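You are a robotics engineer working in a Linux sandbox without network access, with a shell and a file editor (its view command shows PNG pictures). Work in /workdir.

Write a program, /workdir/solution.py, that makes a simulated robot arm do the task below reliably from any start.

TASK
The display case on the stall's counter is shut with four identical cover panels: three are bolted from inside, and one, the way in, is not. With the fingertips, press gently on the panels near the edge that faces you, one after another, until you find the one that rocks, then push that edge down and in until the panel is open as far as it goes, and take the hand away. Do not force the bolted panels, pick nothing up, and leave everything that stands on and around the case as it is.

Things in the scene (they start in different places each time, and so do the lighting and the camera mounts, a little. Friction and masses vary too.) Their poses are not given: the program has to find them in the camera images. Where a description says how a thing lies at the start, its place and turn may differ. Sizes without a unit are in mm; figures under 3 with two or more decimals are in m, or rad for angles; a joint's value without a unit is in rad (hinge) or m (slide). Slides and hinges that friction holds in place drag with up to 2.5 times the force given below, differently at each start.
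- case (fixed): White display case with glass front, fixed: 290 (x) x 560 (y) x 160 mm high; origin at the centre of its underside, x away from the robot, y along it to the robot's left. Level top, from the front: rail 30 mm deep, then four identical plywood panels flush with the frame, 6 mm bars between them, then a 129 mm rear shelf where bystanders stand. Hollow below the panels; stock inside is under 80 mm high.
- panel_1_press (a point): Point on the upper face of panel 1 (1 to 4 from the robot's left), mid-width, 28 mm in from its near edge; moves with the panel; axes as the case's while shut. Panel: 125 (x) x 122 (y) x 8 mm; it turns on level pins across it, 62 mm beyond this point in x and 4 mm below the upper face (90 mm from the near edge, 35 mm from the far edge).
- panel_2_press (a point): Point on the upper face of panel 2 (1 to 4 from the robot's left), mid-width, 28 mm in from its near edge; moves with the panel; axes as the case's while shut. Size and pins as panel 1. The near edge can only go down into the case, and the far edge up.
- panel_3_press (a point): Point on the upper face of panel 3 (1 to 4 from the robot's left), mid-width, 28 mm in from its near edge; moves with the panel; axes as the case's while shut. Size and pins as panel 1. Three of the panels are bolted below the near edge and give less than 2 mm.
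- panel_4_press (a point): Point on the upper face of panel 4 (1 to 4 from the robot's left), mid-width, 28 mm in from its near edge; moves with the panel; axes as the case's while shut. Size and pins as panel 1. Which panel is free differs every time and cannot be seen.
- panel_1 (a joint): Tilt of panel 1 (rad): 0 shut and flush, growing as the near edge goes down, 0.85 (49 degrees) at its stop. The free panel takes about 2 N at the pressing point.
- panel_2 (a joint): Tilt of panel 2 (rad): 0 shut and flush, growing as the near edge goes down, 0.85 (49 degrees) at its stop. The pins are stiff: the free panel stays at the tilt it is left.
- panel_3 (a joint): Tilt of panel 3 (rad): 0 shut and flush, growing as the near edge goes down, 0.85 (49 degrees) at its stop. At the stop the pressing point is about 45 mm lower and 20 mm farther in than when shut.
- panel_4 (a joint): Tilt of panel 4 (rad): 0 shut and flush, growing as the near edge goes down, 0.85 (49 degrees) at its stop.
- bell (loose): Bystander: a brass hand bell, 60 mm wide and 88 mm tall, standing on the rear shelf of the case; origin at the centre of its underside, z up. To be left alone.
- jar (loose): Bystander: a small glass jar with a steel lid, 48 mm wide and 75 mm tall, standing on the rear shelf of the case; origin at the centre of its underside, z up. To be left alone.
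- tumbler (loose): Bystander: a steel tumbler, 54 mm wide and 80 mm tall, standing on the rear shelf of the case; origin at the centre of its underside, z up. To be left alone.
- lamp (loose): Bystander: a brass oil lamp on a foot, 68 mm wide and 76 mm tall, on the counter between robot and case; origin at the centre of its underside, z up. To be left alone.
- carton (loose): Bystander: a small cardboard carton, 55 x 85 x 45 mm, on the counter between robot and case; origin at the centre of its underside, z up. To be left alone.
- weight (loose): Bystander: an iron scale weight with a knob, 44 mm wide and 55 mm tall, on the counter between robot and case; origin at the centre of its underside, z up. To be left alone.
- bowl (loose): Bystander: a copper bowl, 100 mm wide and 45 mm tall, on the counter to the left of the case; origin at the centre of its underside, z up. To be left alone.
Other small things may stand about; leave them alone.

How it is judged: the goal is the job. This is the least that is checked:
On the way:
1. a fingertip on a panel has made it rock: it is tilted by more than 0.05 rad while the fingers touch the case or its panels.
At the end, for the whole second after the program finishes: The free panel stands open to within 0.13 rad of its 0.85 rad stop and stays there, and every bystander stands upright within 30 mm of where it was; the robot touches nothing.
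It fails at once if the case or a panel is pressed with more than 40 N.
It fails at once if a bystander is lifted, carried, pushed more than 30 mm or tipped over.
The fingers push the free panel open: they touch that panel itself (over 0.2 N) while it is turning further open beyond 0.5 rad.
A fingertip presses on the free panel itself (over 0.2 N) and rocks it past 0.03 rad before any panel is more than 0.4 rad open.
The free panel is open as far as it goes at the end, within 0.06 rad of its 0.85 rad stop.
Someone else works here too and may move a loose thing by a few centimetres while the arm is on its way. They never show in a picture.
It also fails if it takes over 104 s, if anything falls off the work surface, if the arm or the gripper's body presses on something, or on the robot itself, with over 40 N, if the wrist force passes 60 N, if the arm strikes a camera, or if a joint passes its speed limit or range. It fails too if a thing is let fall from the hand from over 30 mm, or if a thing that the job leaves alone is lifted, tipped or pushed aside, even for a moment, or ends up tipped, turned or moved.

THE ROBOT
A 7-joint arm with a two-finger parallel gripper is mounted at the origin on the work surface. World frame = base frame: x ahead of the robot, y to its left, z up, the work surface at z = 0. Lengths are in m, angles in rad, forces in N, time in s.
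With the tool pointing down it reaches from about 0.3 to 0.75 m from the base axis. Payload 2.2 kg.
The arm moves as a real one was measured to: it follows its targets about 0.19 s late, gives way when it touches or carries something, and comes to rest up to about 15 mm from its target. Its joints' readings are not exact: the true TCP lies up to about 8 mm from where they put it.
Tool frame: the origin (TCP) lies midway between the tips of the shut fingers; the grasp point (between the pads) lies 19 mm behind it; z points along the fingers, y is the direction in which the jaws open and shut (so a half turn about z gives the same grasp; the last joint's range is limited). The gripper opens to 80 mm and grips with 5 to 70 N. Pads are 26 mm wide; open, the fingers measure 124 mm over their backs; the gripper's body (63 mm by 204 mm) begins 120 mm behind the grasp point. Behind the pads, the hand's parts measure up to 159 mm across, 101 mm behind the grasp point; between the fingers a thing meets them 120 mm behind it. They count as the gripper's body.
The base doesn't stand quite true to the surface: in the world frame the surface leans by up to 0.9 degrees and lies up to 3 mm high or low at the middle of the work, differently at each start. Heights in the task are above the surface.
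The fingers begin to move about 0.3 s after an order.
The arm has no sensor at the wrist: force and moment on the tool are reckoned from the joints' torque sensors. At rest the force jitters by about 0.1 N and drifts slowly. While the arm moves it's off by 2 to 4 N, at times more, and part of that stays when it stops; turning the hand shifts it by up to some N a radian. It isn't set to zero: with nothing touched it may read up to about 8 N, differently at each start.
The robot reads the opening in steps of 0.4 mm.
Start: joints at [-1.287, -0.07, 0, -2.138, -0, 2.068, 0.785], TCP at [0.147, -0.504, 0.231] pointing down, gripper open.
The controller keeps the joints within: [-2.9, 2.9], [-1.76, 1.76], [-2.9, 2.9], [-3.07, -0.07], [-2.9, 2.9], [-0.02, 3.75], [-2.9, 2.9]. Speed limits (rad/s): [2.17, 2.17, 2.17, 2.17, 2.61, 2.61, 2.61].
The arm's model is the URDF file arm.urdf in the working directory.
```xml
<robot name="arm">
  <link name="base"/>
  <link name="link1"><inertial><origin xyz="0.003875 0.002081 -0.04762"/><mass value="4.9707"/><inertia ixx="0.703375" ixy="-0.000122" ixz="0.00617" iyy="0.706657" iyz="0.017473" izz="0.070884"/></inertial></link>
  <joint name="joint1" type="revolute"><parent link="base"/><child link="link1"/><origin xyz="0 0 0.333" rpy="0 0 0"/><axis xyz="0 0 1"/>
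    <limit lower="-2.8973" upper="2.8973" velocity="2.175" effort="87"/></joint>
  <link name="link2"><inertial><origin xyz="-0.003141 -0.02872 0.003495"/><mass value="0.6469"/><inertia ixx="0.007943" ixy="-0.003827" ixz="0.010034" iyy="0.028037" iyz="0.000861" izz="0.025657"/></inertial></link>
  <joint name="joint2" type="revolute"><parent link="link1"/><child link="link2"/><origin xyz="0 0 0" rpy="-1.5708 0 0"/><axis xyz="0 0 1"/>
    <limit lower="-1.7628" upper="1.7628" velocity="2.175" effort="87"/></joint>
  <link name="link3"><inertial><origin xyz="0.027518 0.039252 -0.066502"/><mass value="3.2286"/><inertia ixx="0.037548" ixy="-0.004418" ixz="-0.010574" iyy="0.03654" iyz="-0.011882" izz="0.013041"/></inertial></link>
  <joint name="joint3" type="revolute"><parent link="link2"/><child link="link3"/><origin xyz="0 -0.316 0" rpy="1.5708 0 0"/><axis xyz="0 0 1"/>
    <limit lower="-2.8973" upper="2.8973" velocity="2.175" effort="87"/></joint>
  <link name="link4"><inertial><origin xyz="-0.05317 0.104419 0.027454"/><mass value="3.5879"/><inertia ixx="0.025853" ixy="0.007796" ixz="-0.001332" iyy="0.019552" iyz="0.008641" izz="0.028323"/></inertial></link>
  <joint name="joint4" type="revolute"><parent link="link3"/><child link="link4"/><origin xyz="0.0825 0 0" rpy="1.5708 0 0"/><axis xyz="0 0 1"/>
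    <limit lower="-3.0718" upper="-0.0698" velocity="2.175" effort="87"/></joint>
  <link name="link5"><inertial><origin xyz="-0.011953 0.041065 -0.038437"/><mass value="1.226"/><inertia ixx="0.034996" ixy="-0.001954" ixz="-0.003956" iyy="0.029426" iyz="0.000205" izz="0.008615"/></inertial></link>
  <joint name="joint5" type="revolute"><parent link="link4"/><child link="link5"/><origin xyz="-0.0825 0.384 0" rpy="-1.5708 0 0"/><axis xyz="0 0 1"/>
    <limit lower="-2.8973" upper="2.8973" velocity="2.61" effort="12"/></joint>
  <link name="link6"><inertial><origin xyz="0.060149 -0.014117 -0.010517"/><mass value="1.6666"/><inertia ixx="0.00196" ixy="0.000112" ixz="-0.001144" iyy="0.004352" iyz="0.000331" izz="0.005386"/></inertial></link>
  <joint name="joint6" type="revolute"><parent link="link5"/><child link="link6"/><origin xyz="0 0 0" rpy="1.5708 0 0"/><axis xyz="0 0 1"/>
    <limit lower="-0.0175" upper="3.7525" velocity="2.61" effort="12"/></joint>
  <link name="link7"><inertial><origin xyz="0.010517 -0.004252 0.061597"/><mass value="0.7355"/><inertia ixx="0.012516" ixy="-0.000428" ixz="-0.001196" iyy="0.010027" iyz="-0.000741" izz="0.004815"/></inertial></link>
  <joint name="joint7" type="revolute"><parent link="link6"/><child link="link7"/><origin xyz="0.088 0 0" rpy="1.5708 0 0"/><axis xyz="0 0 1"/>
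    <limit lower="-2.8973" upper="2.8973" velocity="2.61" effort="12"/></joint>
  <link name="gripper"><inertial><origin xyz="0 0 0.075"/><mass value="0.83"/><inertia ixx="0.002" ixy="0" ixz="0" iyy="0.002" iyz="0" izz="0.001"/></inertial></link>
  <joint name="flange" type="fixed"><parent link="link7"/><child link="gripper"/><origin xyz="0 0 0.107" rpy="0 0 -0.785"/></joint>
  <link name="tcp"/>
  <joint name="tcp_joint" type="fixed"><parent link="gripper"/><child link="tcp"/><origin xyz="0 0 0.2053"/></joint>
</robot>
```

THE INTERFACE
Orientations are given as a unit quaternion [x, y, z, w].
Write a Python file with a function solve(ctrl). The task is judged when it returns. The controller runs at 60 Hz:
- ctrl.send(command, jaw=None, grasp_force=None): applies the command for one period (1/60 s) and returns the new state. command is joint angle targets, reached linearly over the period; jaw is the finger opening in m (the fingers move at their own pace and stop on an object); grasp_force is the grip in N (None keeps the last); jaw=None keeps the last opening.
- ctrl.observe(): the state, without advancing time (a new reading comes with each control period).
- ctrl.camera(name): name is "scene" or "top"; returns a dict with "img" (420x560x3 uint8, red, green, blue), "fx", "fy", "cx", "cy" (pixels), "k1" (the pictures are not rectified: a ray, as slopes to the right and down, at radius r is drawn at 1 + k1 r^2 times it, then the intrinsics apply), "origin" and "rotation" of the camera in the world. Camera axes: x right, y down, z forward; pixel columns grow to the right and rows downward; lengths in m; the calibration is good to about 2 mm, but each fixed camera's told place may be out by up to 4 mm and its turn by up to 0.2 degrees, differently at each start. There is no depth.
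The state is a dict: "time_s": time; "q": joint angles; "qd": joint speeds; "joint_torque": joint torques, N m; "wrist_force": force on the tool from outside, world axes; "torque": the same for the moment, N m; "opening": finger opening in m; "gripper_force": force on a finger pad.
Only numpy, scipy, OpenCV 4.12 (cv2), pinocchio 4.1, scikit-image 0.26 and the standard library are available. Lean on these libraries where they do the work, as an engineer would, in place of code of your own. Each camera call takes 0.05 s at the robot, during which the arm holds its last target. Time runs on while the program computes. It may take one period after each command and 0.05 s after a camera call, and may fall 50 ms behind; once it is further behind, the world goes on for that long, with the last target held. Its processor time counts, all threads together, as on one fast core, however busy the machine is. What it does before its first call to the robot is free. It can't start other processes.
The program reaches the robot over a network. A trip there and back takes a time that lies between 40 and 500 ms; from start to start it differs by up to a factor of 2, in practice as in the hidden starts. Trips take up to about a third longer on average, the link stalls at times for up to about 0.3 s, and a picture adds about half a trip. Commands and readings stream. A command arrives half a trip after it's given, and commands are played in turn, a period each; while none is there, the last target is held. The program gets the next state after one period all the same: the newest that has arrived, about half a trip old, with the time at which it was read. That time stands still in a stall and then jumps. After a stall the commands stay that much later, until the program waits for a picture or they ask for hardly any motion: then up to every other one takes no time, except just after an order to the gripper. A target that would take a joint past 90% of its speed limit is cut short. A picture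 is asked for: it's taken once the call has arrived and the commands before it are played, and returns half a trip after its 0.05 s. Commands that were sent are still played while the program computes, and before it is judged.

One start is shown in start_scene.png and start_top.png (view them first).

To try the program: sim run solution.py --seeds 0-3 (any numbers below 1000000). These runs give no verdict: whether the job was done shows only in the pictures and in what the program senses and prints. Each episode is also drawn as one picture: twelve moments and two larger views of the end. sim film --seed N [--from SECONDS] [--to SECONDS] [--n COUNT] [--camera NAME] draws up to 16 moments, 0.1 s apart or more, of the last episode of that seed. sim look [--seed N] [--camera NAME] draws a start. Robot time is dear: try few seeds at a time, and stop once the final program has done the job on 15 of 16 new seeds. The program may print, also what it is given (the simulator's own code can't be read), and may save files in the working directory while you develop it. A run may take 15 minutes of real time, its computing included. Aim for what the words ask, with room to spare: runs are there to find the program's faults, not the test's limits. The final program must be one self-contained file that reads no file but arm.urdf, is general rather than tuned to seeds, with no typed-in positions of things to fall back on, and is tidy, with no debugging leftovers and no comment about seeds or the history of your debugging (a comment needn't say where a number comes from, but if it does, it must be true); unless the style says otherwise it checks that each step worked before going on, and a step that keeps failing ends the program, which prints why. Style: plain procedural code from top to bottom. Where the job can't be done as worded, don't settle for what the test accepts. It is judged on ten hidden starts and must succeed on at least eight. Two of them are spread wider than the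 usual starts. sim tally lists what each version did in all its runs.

View /workdir/start_scene.png

View /workdir/start_top.png

```bash
cd /workdir; ls -la; sim --help; sim run --help; sim look --help; nproc
```

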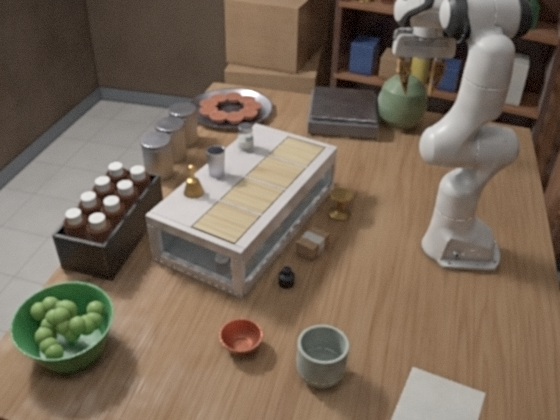

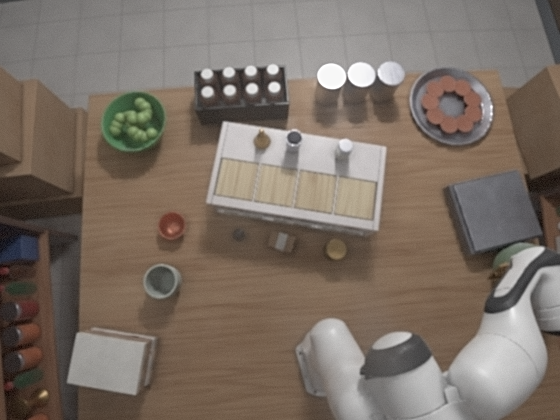

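```text
total 664
drwxr-xr-x  3 agent agent   4096 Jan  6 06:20 .
drwxr-xr-x 23 root  root    4096 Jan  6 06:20 ..
-rw-r--r--  1 agent agent   3568 Jan  1  1970 arm.urdf
drwxr-xr-x  2 agent agent   4096 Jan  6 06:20 pics
-rw-r--r--  1 agent agent 334833 Jan  1  1970 start_scene.png
-rw-r--r--  1 agent agent 326093 Jan  1  1970 start_top.png
usage: sim [-h] {run,look,film,tally} ...

positional arguments:
  {run,look,film,tally}

options:
  -h, --help            show this help message and exit
usage: sim run [-h] [--seeds SEEDS] [--film] program

positional arguments:
  program

options:
  -h, --help     show this help message and exit
  --seeds SEEDS
  --film
usage: sim look [-h] [--seed SEED] [--camera CAMERA]

options:
  -h, --help       show this help message and exit
  --seed SEED
  --camera CAMERA
4
```

```bash
cd /workdir; mkdir -p data; cat > grab.py <<'E'
import numpy as np, pickle, os, time
def solve(ctrl):
    s=ctrl.observe()
    d={n:[ctrl.camera(n) for _ in range(2)] for n in ("scene","top")}
    k=len(os.listdir('data'))
    pickle.dump(d,open(f'data/{k:02d}.pkl','wb'))
    print(k,s, ctrl.observe()['time_s'])
    for n in d: print({a:b for a,b in d[n][0].items() if a!='img'})
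E
sim run grab.py --seeds 0-1; for s in 2 3 4 5 6 7; do sim look --seed $s; done; ls pics
```

```text
seed 0: ran (4.38 s)
  peaks (forces smoothed over 0.04 s; joint_speed as a share of its limit): {'wrist_N': 0.1, 'joint_speed': 0.0}
  printed:
    1 {'time_s': 0.0, 'q': array([-1.28700420e+00, -7.02338291e-02,  9.82404004e-06, -2.13984568e+00,
           -3.96371713e-08,  2.06790442e+00,  7.85007896e-01]), 'qd': array([-1.11403882e-03, -1.19179391e-03, -9.07932770e-04, -4.98035500e-04,
            4.93649822e-04,  1.62494850e-03,  1.53789264e-05]), 'joint_torque': array([ -1.24124499, -28.98067349,  -1.21770449,  24.44019938,
             0.28363589,   2.96053472,   0.16316132]), 'wrist_force': array([ 1.65031804,  1.48367101, -2.37745471]), 'torque': array([ 0.24336208, -0.16677405,  0.06392806]), 'gripper_force': 0.0, 'opening': 0.080456} 2.8583
    {'fx': 563.7626286445111, 'fy': 563.7626286445111, 'cx': 269.5229580327998, 'cy': 211.68032283386273, 'k1': -0.17972604422438812, 'origin': array([0.15517939, 1.30016772, 1.08712048]), 'rotation': array([-0.125811  ,  0.89466614, -0.42474394,  0.05776388])}
    {'fx': 348.7581949841816, 'fy': 348.7581949841816, 'cx': 270.62433135288745, 'cy': 206.96376239344175, 'k1': -0.061059687565845844, 'origin': array([0.24383146, 0.12104739, 1.2314266 ]), 'rotation': array([-0.69413657,  0.71106952, -0.07641828,  0.08194391])}
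seed 1: ran (4.18 s)
  peaks (forces smoothed over 0.04 s; joint_speed as a share of its limit): {'wrist_N': 0.06, 'joint_speed': 0.0}
  printed:
    0 {'time_s': 0.0, 'q': array([-1.28699907e+00, -7.02422160e-02,  8.94567817e-07, -2.13986114e+00,
            1.42531803e-06,  2.06791601e+00,  7.84997849e-01]), 'qd': array([-8.24538476e-04, -7.77287508e-05,  1.06485796e-03,  9.33495064e-04,
            5.94496651e-04,  8.15340088e-04,  4.93746976e-04]), 'joint_torque': array([  0.81448731, -28.28936663,   0.88473435,  22.7309682 ,
             0.67565366,   2.25281598,   0.07520065]), 'wrist_force': array([-0.24547535, -2.61811909, -0.64553567]), 'torque': array([-0.01399752, -0.00162156, -0.01590538]), 'gripper_force': 0.0, 'opening': 0.080456} 2.6667
    {'fx': 563.7626286445111, 'fy': 563.7626286445111, 'cx': 269.5229580327998, 'cy': 211.68032283386273, 'k1': -0.17972604422438812, 'origin': array([0.16972745, 1.28805734, 1.04117352]), 'rotation': array([-0.13171361,  0.89134304, -0.43033133,  0.05453492])}
    {'fx': 348.7581949841816, 'fy': 348.7581949841816, 'cx': 270.62433135288745, 'cy': 206.96376239344175, 'k1': -0.061059687565845844, 'origin': array([0.24404942, 0.14217667, 1.25448728]), 'rotation': array([-0.6887373 ,  0.71665757, -0.07655392,  0.07862801])}
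2 run
picture: /workdir/pics/look_1.png
picture: /workdir/pics/look_2.png
picture: /workdir/pics/look_3.png
picture: /workdir/pics/look_4.png
picture: /workdir/pics/look_5.png
picture: /workdir/pics/look_6.png
look_1.png
look_2.png
look_3.png
look_4.png
look_5.png
look_6.png
```

```bash
cd /workdir; python -c "
import cv2
for i in range(1,7): print(cv2.imread(f'pics/look_{i}.png').shape)
"; sim look --seed 2 --camera top; sim film --help; sim tally
```

View /workdir/pics/look_1.png

```text
(420, 560, 3)
(420, 560, 3)
(420, 560, 3)
(420, 560, 3)
(420, 560, 3)
(420, 560, 3)
picture: /workdir/pics/look_7.png
usage: sim film [-h] [--seed SEED] [--from START] [--to STOP] [--n N]
                [--camera CAMERA]

options:
  -h, --help       show this help message and exit
  --seed SEED
  --from START
  --to STOP
  --n N
  --camera CAMERA
version 1, grab.py: 2 runs, on seeds 0-1; peak wrist force 0 N, highest fall 0 mm, largest shift of a thing to be left alone 0 mm
The program as it stands hasn't run.
```

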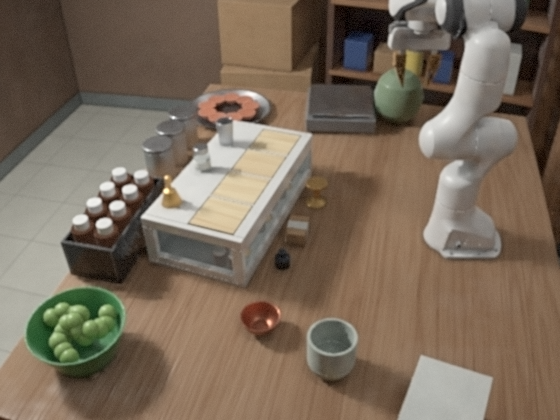

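```bash
cd /workdir; for s in 3 4 5 6 7 8 9 10; do sim look --seed $s --camera top >/dev/null; done
cat > rect.py <<'E'
import numpy as np, cv2, pickle
from scipy.spatial.transform import Rotation as R
def proj(c,P):
    p=(P-c['origin'])@R.from_quat(c['rotation']).as_matrix()
    s=p[...,:2]/p[...,2:]
    s=s*(1+c['k1']*(s**2).sum(-1,keepdims=True))
    return s*[c['fx'],c['fy']]+[c['cx'],c['cy']]
rows=[]
for k in range(2):
    d=pickle.load(open(f'data/{k:02d}.pkl','rb'))
    X,Y=np.meshgrid(np.arange(.85,.35,-.001),np.arange(.4,-.4,-.001),indexing='ij')
    P=np.stack([X,Y,0*X+.16],-1)
    r=[]
    for n in d:
        uv=proj(d[n][0],P).astype(np.float32)
        r.append(cv2.remap(d[n][0]['img'],uv[...,0],uv[...,1],cv2.INTER_CUBIC)[...,::-1])
    rows.append(np.hstack(r))
cv2.imwrite('r.png',np.vstack(rows))
im=[cv2.imread(f'pics/look_{i}.png') for i in range(7,16)]
cv2.imwrite('m.png',np.vstack([np.hstack(im[i:i+3]) for i in (0,3,6)]))
E
python rect.py
```

View /workdir/r.png

View /workdir/m.png

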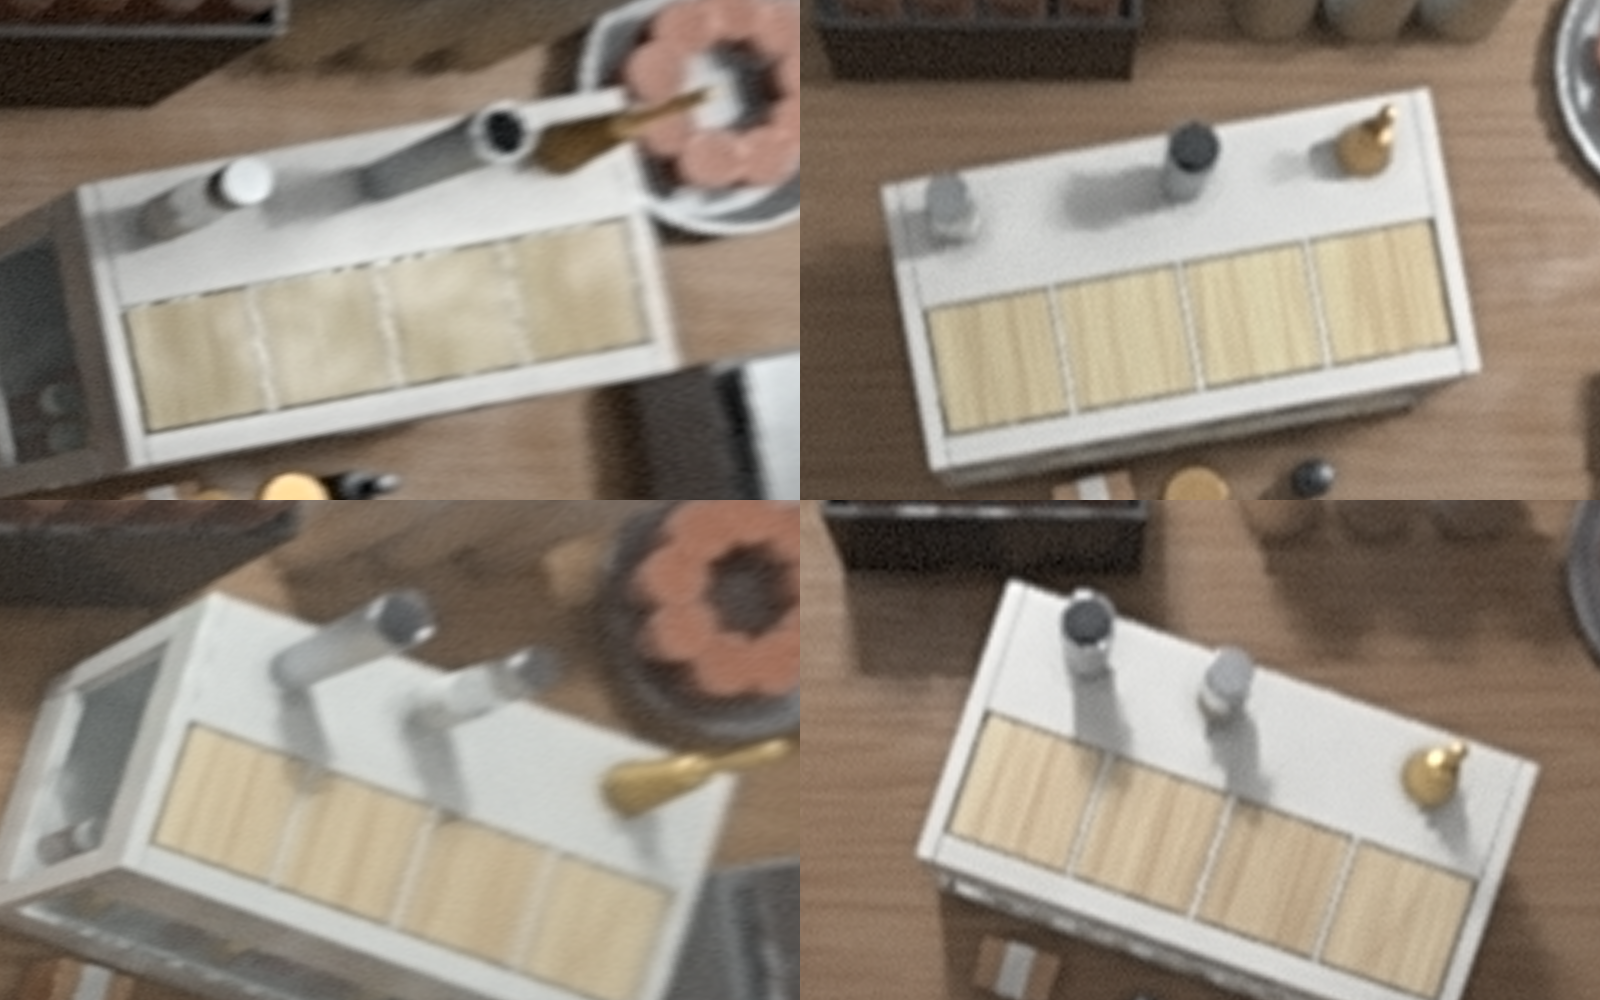

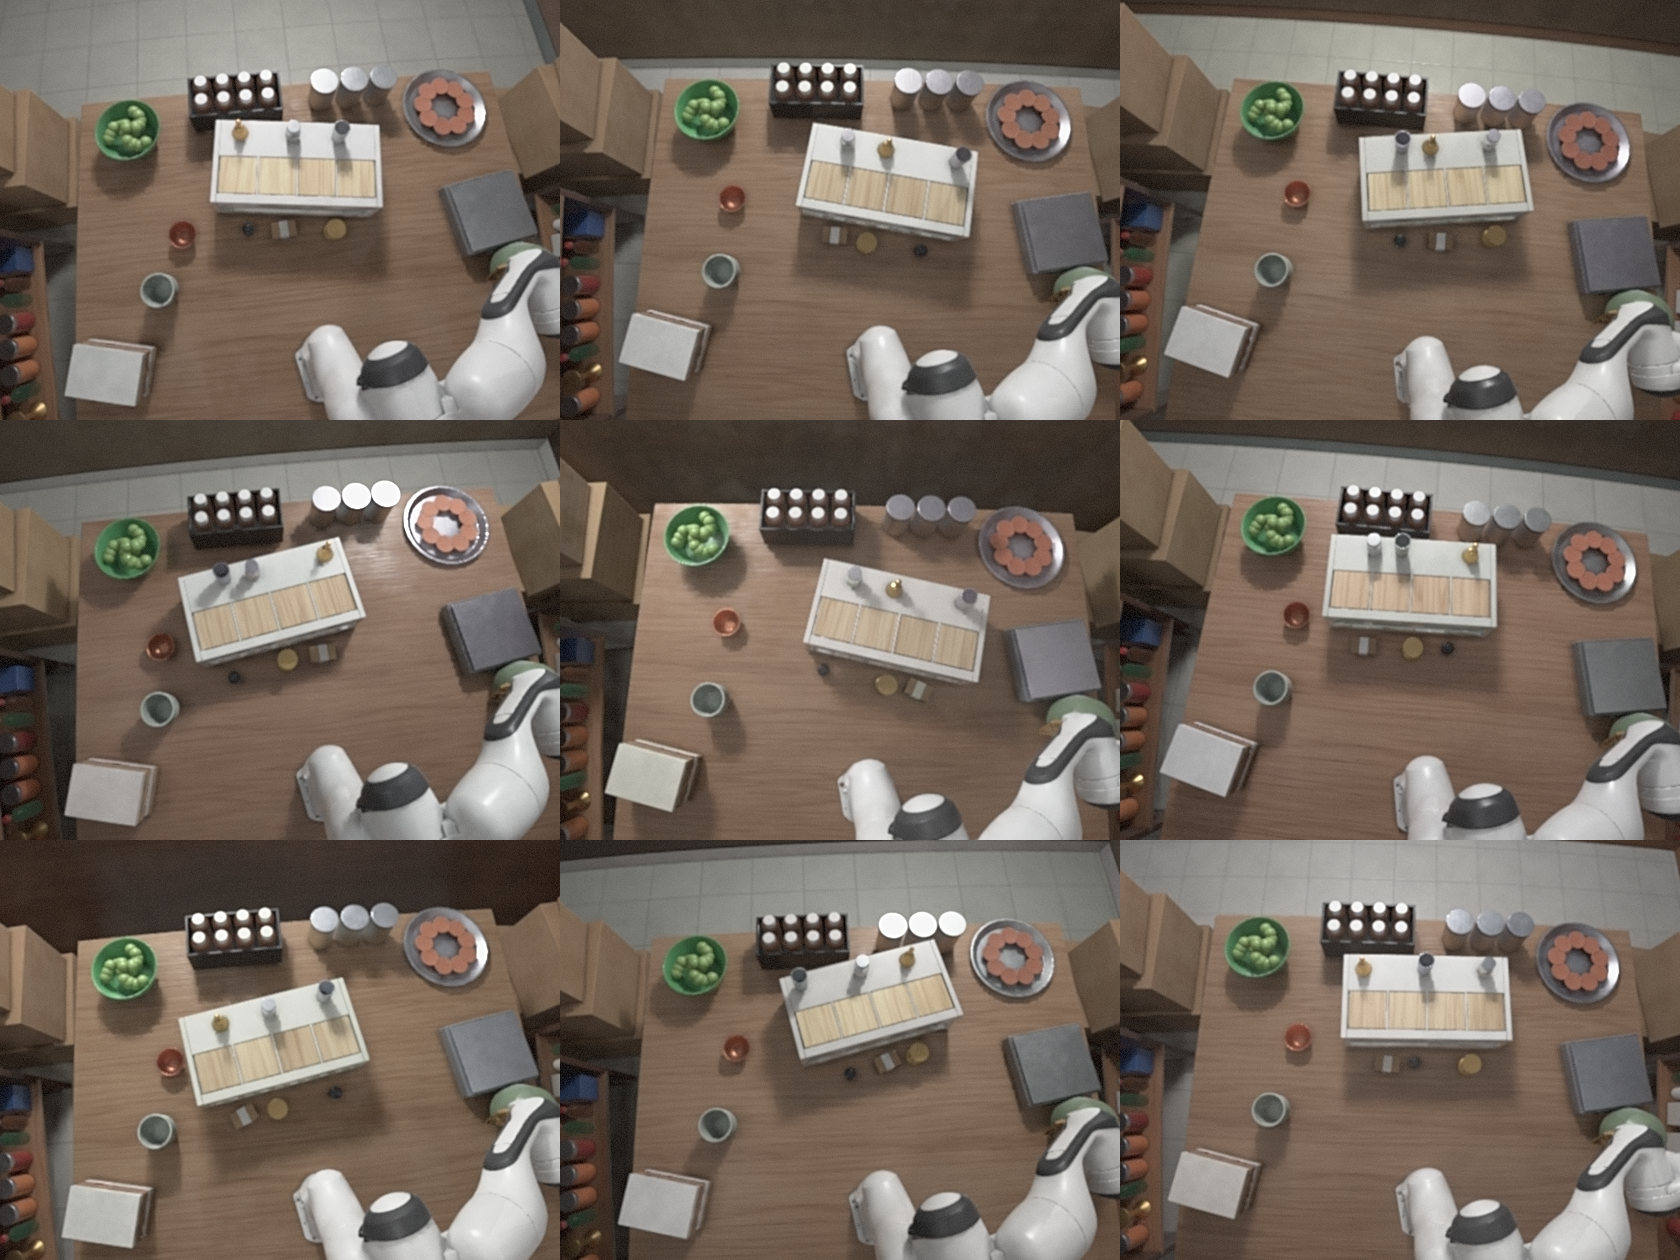

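```bash
cd /workdir; rm -rf data/run; cat > vis.py <<'E'
import cv2
import numpy as np
from scipy.ndimage import map_coordinates
from scipy.optimize import minimize
from scipy.spatial.transform import Rotation

TOP = 0.160
HALF_X, HALF_Y = 0.145, 0.280
NEAR_X, FAR_X = -0.112, 0.013
PANEL_HALF_Y = 0.061
PANEL_Y = 0.130 * np.array([1.5, 0.5, -0.5, -1.5])

def project(cam, points):
    p = (points - cam["origin"]) @ Rotation.from_quat(cam["rotation"]).as_matrix()
    slope = p[..., :2] / p[..., 2:]
    slope = slope * (1 + cam["k1"] * (slope ** 2).sum(-1, keepdims=True))
    return slope * [cam["fx"], cam["fy"]] + [cam["cx"], cam["cy"]]

def sample(cam, image, points):
    uv = project(cam, points)
    return map_coordinates(image, [uv[..., 1], uv[..., 0]], order=1, mode="nearest")

def to_world(case, points):
    return Rotation.from_euler("z", case[3]).apply(points) + case[:3]

def yellowness(cam):
    r,g,b = np.moveaxis(cam["img"].astype(np.float32),-1,0)
    return ((r+g)/2-b)/((r+g)/2+20)

def on_panel(x,y):
    return (x>NEAR_X)&(x<FAR_X)&(np.abs(y[...,None]-PANEL_Y).min(-1)<PANEL_HALF_Y)

def coarse(cam):
    step=0.006
    x,y=np.meshgrid(np.arange(0.1,1.05,step),np.arange(-0.7,0.7,step),indexing='ij')
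    blue=sample(cam,cam['img'][...,2].astype(np.float32),np.stack([x,y,0*x+TOP],-1))
    u,v=np.meshgrid(np.arange(-45,46)*step,np.arange(-55,56)*step,indexing='ij')
    best=(-1,)
    for yaw in np.radians(np.arange(-45,46,3)):
        cx,cy=u*np.cos(yaw)+v*np.sin(yaw),v*np.cos(yaw)-u*np.sin(yaw)
        body=(abs(cx)<HALF_X)&(abs(cy)<HALF_Y)
        mask=(abs(cx)<HALF_X+.025)&(abs(cy)<HALF_Y+.025)
        t=(body-0.5*on_panel(cx,cy))
        t=((t-t[mask].mean())*mask).astype(np.float32)
        m=mask.astype(np.float32)
        sc=cv2.matchTemplate(blue,t,cv2.TM_CCOEFF_NORMED,mask=m)
        i,j=np.unravel_index(np.nanargmax(sc),sc.shape)
        if sc[i,j]>best[0]: best=(sc[i,j],np.array([x[i+45,0],y[0,j+55],0,yaw]))
    return best

def refine(cams,case,freez=True):
    x,y=np.meshgrid(np.arange(-0.135,0.035,.002),np.arange(-0.272,0.273,.002),indexing='ij')
    pts=np.stack([x,y,0*x+TOP],-1).reshape(-1,3)
    t=cv2.GaussianBlur(on_panel(x,y).astype(np.float32),(0,0),1).ravel()
    ims=[yellowness(c) for c in cams]
    sc=np.array([1,1,1 if freez else 0,4])*.001
    def cost(d):
        w=to_world(case+d*sc,pts)
        return -np.mean([np.corrcoef(t,sample(c,i,w))[0,1] for c,i in zip(cams,ims)])
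    r=minimize(cost,np.zeros(4),method='Nelder-Mead',options=dict(initial_simplex=np.vstack([np.zeros(4),4*np.eye(4)]),xatol=.2,fatol=1e-4))
    return case+r.x*sc,-r.fun,r.nfev
if __name__=='__main__':
    import pickle,time,glob
    np.set_printoptions(precision=4,suppress=True)
    rows=[]
    for f in sorted(glob.glob('data/*.pkl')):
        d=pickle.load(open(f,'rb'))
        t=time.time();s,c=coarse(d['top'][0]);print(s,c,time.time()-t)
        for n in d: print(n,refine([d[n][0]],c,False))
        t=time.time();c,s,n=refine([d['top'][0],d['scene'][0]],c);print(c,s,n,time.time()-t)
        x,y=np.meshgrid(np.arange(-0.16,0.16,.0005),np.arange(-0.3,0.3,.0005),indexing='ij')
        w=to_world(c,np.stack([x,y,0*x+TOP],-1).reshape(-1,3)).reshape(*x.shape,3)
        cam=d['top'][0]
        g=sample(cam,cam['img'][...,0].astype(float),w); yy=sample(cam,yellowness(cam),w)
        from scipy.signal import find_peaks
        print('bars',y[0,find_peaks(-yy[(x[:,0]>-.1)&(x[:,0]<0)].mean(0),prominence=.05)[0]])
        print('gaps y',y[0,find_peaks(-g[(x[:,0]>-.1)&(x[:,0]<0)].mean(0),prominence=8)[0]])
        print('gaps x',x[find_peaks(-g[:,100:-100].mean(1),prominence=10)[0],0])
        print('edges x',x[find_peaks(abs(np.gradient(g[:,100:-100].mean(1))),prominence=2)[0],0])
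E
python vis.py
```

```text
0.723983 [0.574  0.02   0.     0.1571] 0.6865112781524658
scene (array([0.5723, 0.024 , 0.    , 0.1779]), np.float64(0.894668990071838), 62)
top (array([0.5724, 0.0197, 0.    , 0.1784]), np.float64(0.9511036980967523), 53)
[ 0.573   0.0201 -0.0021  0.1782] 0.9207456376079162 56 0.2913806438446045
bars [-0.2705 -0.131  -0.0015  0.1285  0.27  ]
gaps y [-0.287  -0.2585 -0.214  -0.1885 -0.1365 -0.126  -0.0965 -0.053  -0.008
  0.004   0.0755  0.134   0.1735  0.218   0.257   0.2865]
gaps x [-0.152  -0.113   0.0135  0.1065]
edges x [-0.1455 -0.117  -0.1095  0.0095  0.017   0.1435]
0.7498211 [ 0.538  -0.028   0.     -0.3142] 0.7238185405731201
scene (array([ 0.5296, -0.0279,  0.    , -0.3376]), np.float64(0.9419833866829662), 72)
top (array([ 0.5403, -0.0273,  0.    , -0.3324]), np.float64(0.9495046820292838), 56)
[ 0.5362 -0.0288 -0.0025 -0.3339] 0.908824063768672 83 0.42684507369995117
bars [-0.269  -0.128   0.002   0.1325  0.2735]
gaps y [-0.2845 -0.257  -0.207  -0.134  -0.0865 -0.0265 -0.0045  0.01    0.057
  0.1085  0.1385  0.1875  0.232   0.263 ]
gaps x [-0.147  -0.1085  0.0185  0.082 ]
edges x [-0.1415 -0.1125 -0.1055  0.0145  0.022   0.1505]
```

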